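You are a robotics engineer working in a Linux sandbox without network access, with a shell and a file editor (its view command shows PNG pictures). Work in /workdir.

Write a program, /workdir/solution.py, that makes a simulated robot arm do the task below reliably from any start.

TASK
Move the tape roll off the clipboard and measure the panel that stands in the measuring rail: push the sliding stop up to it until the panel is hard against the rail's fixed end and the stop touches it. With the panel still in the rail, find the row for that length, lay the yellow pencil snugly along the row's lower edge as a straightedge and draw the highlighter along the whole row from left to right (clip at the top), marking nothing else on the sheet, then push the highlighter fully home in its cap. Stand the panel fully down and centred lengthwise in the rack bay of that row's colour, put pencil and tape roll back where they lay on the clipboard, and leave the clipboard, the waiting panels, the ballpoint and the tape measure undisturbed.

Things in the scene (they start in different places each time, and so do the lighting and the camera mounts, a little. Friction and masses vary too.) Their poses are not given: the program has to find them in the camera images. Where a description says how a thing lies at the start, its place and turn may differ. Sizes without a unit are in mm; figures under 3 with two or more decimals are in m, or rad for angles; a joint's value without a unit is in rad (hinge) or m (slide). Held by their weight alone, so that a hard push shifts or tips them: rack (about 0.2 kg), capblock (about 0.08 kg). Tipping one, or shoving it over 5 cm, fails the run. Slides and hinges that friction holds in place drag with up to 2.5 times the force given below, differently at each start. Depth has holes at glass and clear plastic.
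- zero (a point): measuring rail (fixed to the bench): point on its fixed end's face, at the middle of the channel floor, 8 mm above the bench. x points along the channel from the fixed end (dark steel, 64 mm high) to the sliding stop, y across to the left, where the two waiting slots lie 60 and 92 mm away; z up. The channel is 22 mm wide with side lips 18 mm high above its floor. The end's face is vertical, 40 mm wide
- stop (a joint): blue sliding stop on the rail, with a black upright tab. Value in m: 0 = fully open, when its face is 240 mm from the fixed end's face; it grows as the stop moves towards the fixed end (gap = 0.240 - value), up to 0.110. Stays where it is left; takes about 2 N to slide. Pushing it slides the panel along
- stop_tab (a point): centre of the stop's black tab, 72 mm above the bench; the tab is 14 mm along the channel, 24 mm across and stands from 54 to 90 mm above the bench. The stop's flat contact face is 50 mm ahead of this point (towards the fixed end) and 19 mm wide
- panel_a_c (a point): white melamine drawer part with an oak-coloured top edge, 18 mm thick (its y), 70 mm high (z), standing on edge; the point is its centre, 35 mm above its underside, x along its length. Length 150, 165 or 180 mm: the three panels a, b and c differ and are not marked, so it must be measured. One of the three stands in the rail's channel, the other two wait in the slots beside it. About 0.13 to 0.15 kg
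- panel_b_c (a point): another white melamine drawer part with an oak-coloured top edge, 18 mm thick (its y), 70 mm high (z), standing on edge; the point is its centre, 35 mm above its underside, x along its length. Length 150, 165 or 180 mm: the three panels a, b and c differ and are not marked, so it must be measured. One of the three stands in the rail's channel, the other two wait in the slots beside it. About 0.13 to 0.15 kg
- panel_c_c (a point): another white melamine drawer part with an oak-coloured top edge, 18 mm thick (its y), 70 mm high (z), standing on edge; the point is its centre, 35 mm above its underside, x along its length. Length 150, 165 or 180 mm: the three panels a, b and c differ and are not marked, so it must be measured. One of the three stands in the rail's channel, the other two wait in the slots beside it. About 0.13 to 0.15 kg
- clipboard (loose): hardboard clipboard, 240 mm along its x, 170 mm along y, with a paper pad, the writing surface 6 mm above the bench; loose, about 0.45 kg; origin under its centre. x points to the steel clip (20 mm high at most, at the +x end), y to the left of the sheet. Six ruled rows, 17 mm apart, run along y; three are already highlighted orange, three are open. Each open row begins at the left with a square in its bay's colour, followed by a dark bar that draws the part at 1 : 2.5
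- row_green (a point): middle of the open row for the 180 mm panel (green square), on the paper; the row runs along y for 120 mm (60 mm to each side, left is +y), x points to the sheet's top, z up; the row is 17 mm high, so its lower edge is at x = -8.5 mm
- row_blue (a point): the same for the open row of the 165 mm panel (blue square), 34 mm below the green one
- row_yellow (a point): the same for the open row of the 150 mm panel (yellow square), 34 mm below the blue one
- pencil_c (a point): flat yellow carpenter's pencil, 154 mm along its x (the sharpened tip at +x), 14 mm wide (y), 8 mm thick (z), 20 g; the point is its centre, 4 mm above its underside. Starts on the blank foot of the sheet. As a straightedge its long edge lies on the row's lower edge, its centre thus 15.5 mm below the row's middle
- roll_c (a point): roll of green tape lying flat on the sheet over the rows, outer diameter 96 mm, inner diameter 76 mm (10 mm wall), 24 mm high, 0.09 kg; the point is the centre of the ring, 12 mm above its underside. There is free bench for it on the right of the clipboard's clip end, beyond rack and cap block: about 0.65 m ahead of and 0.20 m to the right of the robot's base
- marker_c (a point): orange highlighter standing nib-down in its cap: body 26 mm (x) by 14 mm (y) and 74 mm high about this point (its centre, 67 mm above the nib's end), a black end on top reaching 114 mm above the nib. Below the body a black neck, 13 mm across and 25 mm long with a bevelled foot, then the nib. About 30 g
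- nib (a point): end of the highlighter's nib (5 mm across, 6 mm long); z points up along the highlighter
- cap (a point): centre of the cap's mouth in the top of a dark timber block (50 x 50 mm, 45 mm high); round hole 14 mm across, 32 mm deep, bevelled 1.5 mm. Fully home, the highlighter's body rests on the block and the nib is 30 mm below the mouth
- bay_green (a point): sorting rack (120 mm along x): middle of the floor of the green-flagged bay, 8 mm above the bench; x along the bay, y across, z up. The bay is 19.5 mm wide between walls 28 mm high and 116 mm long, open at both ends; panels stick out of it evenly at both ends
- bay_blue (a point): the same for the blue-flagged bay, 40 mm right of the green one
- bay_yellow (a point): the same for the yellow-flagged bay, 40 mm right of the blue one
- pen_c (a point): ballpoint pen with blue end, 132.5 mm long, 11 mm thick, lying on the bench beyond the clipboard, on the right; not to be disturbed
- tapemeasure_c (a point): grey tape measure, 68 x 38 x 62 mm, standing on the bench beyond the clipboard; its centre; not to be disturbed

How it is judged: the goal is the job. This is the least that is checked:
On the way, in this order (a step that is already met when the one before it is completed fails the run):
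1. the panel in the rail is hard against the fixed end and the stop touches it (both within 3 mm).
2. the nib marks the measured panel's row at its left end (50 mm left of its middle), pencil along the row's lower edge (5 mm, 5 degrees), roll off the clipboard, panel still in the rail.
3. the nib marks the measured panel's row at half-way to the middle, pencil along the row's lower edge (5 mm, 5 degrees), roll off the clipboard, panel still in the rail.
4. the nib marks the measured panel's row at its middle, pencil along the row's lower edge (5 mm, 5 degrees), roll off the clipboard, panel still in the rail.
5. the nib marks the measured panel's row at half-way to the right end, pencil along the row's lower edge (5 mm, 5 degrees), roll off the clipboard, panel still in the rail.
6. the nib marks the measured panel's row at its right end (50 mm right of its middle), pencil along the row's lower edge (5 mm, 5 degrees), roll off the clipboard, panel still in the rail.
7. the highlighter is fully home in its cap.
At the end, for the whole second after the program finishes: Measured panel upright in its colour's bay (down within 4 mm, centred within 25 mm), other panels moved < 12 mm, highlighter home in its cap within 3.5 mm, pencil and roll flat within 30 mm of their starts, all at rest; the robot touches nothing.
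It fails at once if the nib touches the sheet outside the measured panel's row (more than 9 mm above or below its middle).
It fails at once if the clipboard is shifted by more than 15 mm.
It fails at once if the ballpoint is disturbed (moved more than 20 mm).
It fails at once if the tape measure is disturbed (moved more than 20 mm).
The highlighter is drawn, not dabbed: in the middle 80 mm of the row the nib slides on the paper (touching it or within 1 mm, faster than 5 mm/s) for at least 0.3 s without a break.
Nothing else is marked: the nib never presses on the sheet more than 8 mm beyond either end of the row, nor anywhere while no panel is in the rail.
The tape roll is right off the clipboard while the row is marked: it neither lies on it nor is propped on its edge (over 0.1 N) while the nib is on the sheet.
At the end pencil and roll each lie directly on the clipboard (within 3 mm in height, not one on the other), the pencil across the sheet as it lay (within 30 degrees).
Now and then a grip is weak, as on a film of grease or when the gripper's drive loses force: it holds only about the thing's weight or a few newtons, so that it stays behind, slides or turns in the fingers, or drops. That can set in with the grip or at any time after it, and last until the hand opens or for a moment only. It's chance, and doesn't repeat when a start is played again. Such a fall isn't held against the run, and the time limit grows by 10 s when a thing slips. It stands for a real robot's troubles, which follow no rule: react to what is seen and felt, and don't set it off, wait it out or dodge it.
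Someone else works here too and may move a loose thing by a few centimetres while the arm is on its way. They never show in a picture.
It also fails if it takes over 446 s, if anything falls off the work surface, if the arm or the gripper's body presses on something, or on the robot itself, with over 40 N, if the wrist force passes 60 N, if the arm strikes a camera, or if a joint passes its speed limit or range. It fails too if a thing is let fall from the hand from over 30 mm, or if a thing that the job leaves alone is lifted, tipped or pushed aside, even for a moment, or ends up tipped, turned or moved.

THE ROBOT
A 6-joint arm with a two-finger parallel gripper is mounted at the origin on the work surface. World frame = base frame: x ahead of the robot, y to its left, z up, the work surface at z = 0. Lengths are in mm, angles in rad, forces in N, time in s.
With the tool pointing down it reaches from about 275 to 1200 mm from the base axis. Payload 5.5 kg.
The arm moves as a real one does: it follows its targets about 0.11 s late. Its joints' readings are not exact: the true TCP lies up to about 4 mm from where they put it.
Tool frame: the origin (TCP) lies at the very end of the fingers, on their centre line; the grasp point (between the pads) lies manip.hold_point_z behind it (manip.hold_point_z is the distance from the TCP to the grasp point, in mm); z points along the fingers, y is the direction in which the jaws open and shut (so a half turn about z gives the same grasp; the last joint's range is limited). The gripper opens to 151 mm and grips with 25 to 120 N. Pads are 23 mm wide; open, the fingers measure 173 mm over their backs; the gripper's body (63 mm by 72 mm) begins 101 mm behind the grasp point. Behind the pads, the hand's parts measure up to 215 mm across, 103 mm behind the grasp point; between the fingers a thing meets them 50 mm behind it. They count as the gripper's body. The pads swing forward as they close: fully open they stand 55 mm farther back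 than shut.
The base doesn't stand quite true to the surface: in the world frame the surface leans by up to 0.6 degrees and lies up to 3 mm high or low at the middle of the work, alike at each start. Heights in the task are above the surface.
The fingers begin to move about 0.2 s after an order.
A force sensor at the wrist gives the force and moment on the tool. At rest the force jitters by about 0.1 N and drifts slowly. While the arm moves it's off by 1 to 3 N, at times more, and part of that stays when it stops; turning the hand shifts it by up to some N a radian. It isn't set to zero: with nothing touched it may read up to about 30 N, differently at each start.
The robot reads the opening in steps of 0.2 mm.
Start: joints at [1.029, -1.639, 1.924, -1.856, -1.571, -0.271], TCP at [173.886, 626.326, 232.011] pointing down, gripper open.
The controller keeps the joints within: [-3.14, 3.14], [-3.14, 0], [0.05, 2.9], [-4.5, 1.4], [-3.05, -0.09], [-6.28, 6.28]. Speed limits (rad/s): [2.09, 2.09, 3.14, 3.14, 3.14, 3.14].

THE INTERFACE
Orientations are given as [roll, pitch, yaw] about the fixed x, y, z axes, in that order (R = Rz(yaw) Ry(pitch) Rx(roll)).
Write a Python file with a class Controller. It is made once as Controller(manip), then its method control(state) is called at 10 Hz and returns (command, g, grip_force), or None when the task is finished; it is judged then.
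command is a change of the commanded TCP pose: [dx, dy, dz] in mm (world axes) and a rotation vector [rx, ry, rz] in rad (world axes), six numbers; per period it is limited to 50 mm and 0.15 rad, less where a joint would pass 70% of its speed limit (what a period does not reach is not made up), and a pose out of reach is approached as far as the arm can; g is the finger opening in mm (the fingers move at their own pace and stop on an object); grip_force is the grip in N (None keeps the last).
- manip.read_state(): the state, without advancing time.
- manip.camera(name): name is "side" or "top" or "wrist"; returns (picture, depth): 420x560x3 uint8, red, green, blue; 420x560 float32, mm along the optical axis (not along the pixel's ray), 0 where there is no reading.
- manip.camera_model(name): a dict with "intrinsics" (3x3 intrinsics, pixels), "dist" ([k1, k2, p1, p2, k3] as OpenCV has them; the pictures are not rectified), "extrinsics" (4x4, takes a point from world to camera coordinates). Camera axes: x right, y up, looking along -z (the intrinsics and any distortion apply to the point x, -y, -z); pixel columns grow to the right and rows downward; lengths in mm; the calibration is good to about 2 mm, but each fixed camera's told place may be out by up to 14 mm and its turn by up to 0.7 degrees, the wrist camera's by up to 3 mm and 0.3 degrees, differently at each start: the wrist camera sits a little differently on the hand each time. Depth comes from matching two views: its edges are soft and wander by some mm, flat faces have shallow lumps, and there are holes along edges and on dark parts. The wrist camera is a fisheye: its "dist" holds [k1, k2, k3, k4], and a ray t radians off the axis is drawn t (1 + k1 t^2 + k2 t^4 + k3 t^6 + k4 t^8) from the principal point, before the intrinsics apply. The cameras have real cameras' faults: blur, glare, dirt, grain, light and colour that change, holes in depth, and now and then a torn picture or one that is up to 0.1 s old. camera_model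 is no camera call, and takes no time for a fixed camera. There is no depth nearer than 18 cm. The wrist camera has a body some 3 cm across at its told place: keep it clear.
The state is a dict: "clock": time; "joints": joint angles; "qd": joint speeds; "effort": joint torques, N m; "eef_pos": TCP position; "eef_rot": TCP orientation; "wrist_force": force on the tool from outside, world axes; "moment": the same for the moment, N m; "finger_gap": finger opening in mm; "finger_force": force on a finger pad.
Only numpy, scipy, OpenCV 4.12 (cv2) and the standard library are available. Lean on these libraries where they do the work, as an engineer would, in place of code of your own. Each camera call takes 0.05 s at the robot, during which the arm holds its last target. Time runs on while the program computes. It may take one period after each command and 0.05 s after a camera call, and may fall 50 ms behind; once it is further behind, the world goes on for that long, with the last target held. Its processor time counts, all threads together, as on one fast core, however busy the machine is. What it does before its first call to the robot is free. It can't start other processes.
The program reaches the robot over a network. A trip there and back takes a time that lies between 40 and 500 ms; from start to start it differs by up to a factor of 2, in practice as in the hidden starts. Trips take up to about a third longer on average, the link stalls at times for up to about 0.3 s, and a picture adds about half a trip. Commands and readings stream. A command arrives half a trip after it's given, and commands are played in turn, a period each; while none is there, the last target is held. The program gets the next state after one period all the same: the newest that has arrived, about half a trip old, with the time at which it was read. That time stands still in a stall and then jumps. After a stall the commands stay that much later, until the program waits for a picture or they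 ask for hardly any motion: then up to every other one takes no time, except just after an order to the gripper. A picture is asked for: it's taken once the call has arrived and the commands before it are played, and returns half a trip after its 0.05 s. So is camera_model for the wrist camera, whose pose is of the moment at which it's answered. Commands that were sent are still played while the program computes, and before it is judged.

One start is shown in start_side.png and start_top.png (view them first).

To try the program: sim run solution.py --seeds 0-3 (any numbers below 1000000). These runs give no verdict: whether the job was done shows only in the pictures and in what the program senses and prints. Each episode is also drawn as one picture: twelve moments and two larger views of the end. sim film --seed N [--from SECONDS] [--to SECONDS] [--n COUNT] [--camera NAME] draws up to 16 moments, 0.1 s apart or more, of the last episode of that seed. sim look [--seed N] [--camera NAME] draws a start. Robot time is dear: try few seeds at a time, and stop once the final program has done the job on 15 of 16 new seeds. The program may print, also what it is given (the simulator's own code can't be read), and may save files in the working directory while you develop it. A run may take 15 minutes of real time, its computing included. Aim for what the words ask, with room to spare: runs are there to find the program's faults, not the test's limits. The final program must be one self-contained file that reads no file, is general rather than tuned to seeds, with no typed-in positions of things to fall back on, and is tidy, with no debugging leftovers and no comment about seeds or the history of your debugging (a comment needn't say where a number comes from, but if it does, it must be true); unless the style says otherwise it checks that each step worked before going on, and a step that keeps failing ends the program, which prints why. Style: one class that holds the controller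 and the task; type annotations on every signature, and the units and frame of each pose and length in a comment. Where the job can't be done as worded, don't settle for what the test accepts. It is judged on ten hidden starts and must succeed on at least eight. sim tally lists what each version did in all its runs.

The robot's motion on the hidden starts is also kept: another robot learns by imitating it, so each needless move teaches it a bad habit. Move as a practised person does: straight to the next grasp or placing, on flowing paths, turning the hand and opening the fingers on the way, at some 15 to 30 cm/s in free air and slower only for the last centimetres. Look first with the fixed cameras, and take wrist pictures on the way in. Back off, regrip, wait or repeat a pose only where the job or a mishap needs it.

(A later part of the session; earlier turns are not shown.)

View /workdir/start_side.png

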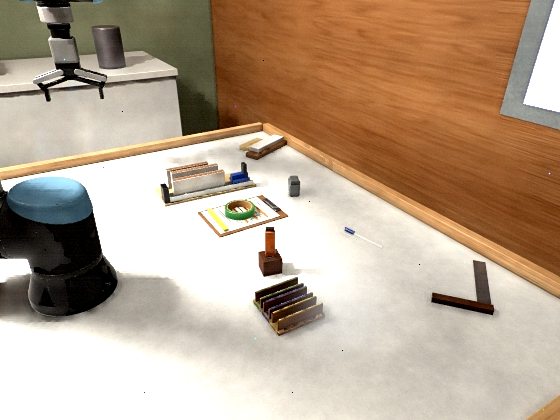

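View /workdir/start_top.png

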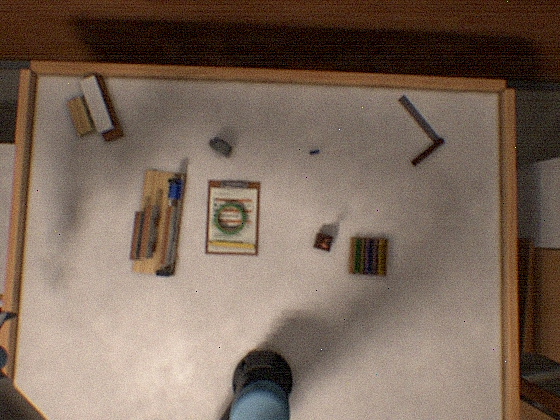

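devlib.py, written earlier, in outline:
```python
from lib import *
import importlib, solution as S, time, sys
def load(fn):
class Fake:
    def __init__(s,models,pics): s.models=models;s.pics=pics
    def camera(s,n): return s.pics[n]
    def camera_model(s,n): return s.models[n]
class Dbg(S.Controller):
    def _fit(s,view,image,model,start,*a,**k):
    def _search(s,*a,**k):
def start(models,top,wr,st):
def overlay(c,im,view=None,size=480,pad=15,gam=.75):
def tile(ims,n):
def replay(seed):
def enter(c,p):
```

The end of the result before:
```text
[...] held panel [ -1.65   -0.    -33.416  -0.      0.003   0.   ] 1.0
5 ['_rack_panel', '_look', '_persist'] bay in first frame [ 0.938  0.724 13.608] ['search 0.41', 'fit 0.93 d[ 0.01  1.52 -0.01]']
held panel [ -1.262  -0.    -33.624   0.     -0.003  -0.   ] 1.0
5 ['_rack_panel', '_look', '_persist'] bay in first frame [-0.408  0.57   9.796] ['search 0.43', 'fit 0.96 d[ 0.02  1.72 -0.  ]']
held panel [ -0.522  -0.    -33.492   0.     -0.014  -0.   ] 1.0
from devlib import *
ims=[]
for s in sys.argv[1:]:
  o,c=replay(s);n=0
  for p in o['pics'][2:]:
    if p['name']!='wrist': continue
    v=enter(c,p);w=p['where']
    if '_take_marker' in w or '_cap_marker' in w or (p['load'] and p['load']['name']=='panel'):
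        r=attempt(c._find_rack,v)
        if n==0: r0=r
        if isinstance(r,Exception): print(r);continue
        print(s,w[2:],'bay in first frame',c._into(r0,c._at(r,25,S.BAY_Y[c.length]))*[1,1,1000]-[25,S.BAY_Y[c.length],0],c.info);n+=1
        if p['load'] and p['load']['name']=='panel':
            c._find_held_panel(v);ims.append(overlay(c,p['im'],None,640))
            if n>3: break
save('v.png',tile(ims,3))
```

```bash
cd /workdir && cat > t12.py <<'E'
from devlib import *
ims=[]
for seed in map(int,sys.argv[1:]):
    o,c=replay(seed)
    for p in o['pics']:
        if '_recover' in p['where']:
            v=enter(c,p);r=attempt(c._find_fallen,v,'panel')
            if isinstance(r,Exception): continue
            sp=r[0][[0,1,3]];cam=c._into(sp,v.frame[:2,3]);side=np.sign(cam[1])
            print(seed,p['where'][2:-2],np.round(cam),np.round(sp,2),[attempt(lambda:round(c._sample(v,v.red/(v.grey+.05),sp,(x,x+25,35*side,35*side,4,12)),2)) for x in range(-62,38,25)])
            c.draws=[c._project(v.lens,v.frame,c._placed(v,sp,np.array([[[x,y,0] for x in (-90,90)] for y in (-45,45)],float)))]
            ims.append(overlay(c,p['im'],pad=10,size=400))
save('v.png',tile(ims,5))
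E
python3 t12.py 4 5 6 7; sim film --seed 7 --from 70 --to 100 --n 16 --camera top
```

View /workdir/v.png

```text
4 ['_rack_panel', '_recover'] [ 74. -43.] [412.57  84.66  -0.18] [0.02, 0.02, 0.02, 0.02]
4 ['_rack_panel', '_recover'] [44.  2.] [409.57  84.66  -0.18] [0.02, 0.02, 0.01, 0.01]
4 ['_rack_panel', '_recover'] [25. 13.] [408.68  77.37  -0.15] [0.04, 0.04, 0.04, 0.02]
4 ['_rack_panel', '_recover'] [41.  1.] [408.68  78.37  -0.15] [0.02, 0.02, 0.02, 0.01]
4 ['_rack_panel', '_recover', '_right_panel'] [  21. -169.] [347.15 -94.74   1.31] [0.28, 0.3, 0.3, 0.29]
4 ['_rack_panel', '_recover'] [40.  2.] [351.62 -95.51   1.31] [0.0, 0.01, 0.01, 0.01]
4 ['_rack_panel', '_recover'] [43.  2.] [351.62 -97.51   1.31] [0.0, 0.01, 0.0, 0.0]
4 ['_rack_panel', '_recover', '_right_panel'] [  21. -169.] [347.15 -94.74   1.31] [0.29, 0.32, 0.32, 0.31]
5 ['_rack_panel', '_recover'] [ 54. -39.] [472.19 -37.    -0.09] [0.01, 0.02, 0.02, 0.05]
5 ['_rack_panel', '_recover'] [38.  2.] [473.19 -37.    -0.08] [-0.0, 0.02, 0.02, 0.05]
5 ['_rack_panel', '_recover', '_right_panel'] [  19. -167.] [ 269.63 -223.37    0.88] [0.43, 0.4, 0.42, 0.37]
6 ['_rack_panel', '_recover'] [ 96. -25.] [434.92  43.67  -0.18] [0.02, 0.02, 0.0, -0.01]
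6 ['_rack_panel', '_recover'] [41.  4.] [434.92  42.67  -0.19] [0.01, -0.01, -0.0, 0.01]
6 ['_rack_panel', '_recover', '_right_panel'] [  21. -169.] [ 249.   -291.63    0.71] [0.24, 0.13, 0.01, 0.03]
7 ['_rack_panel', '_recover'] [ 64. -38.] [443.57 -43.26   0.05] [0.02, 0.02, 0.02, 0.02]
7 ['_rack_panel', '_recover'] [40.  1.] [444.57 -43.26   0.04] [0.01, 0.01, 0.01, 0.01]
7 ['_rack_panel', '_recover', '_right_panel'] [  21. -170.] [367.78  -6.68   1.57] [0.33, 0.33, 0.34, 0.35]
picture: /workdir/pics/part_2_7.png
```

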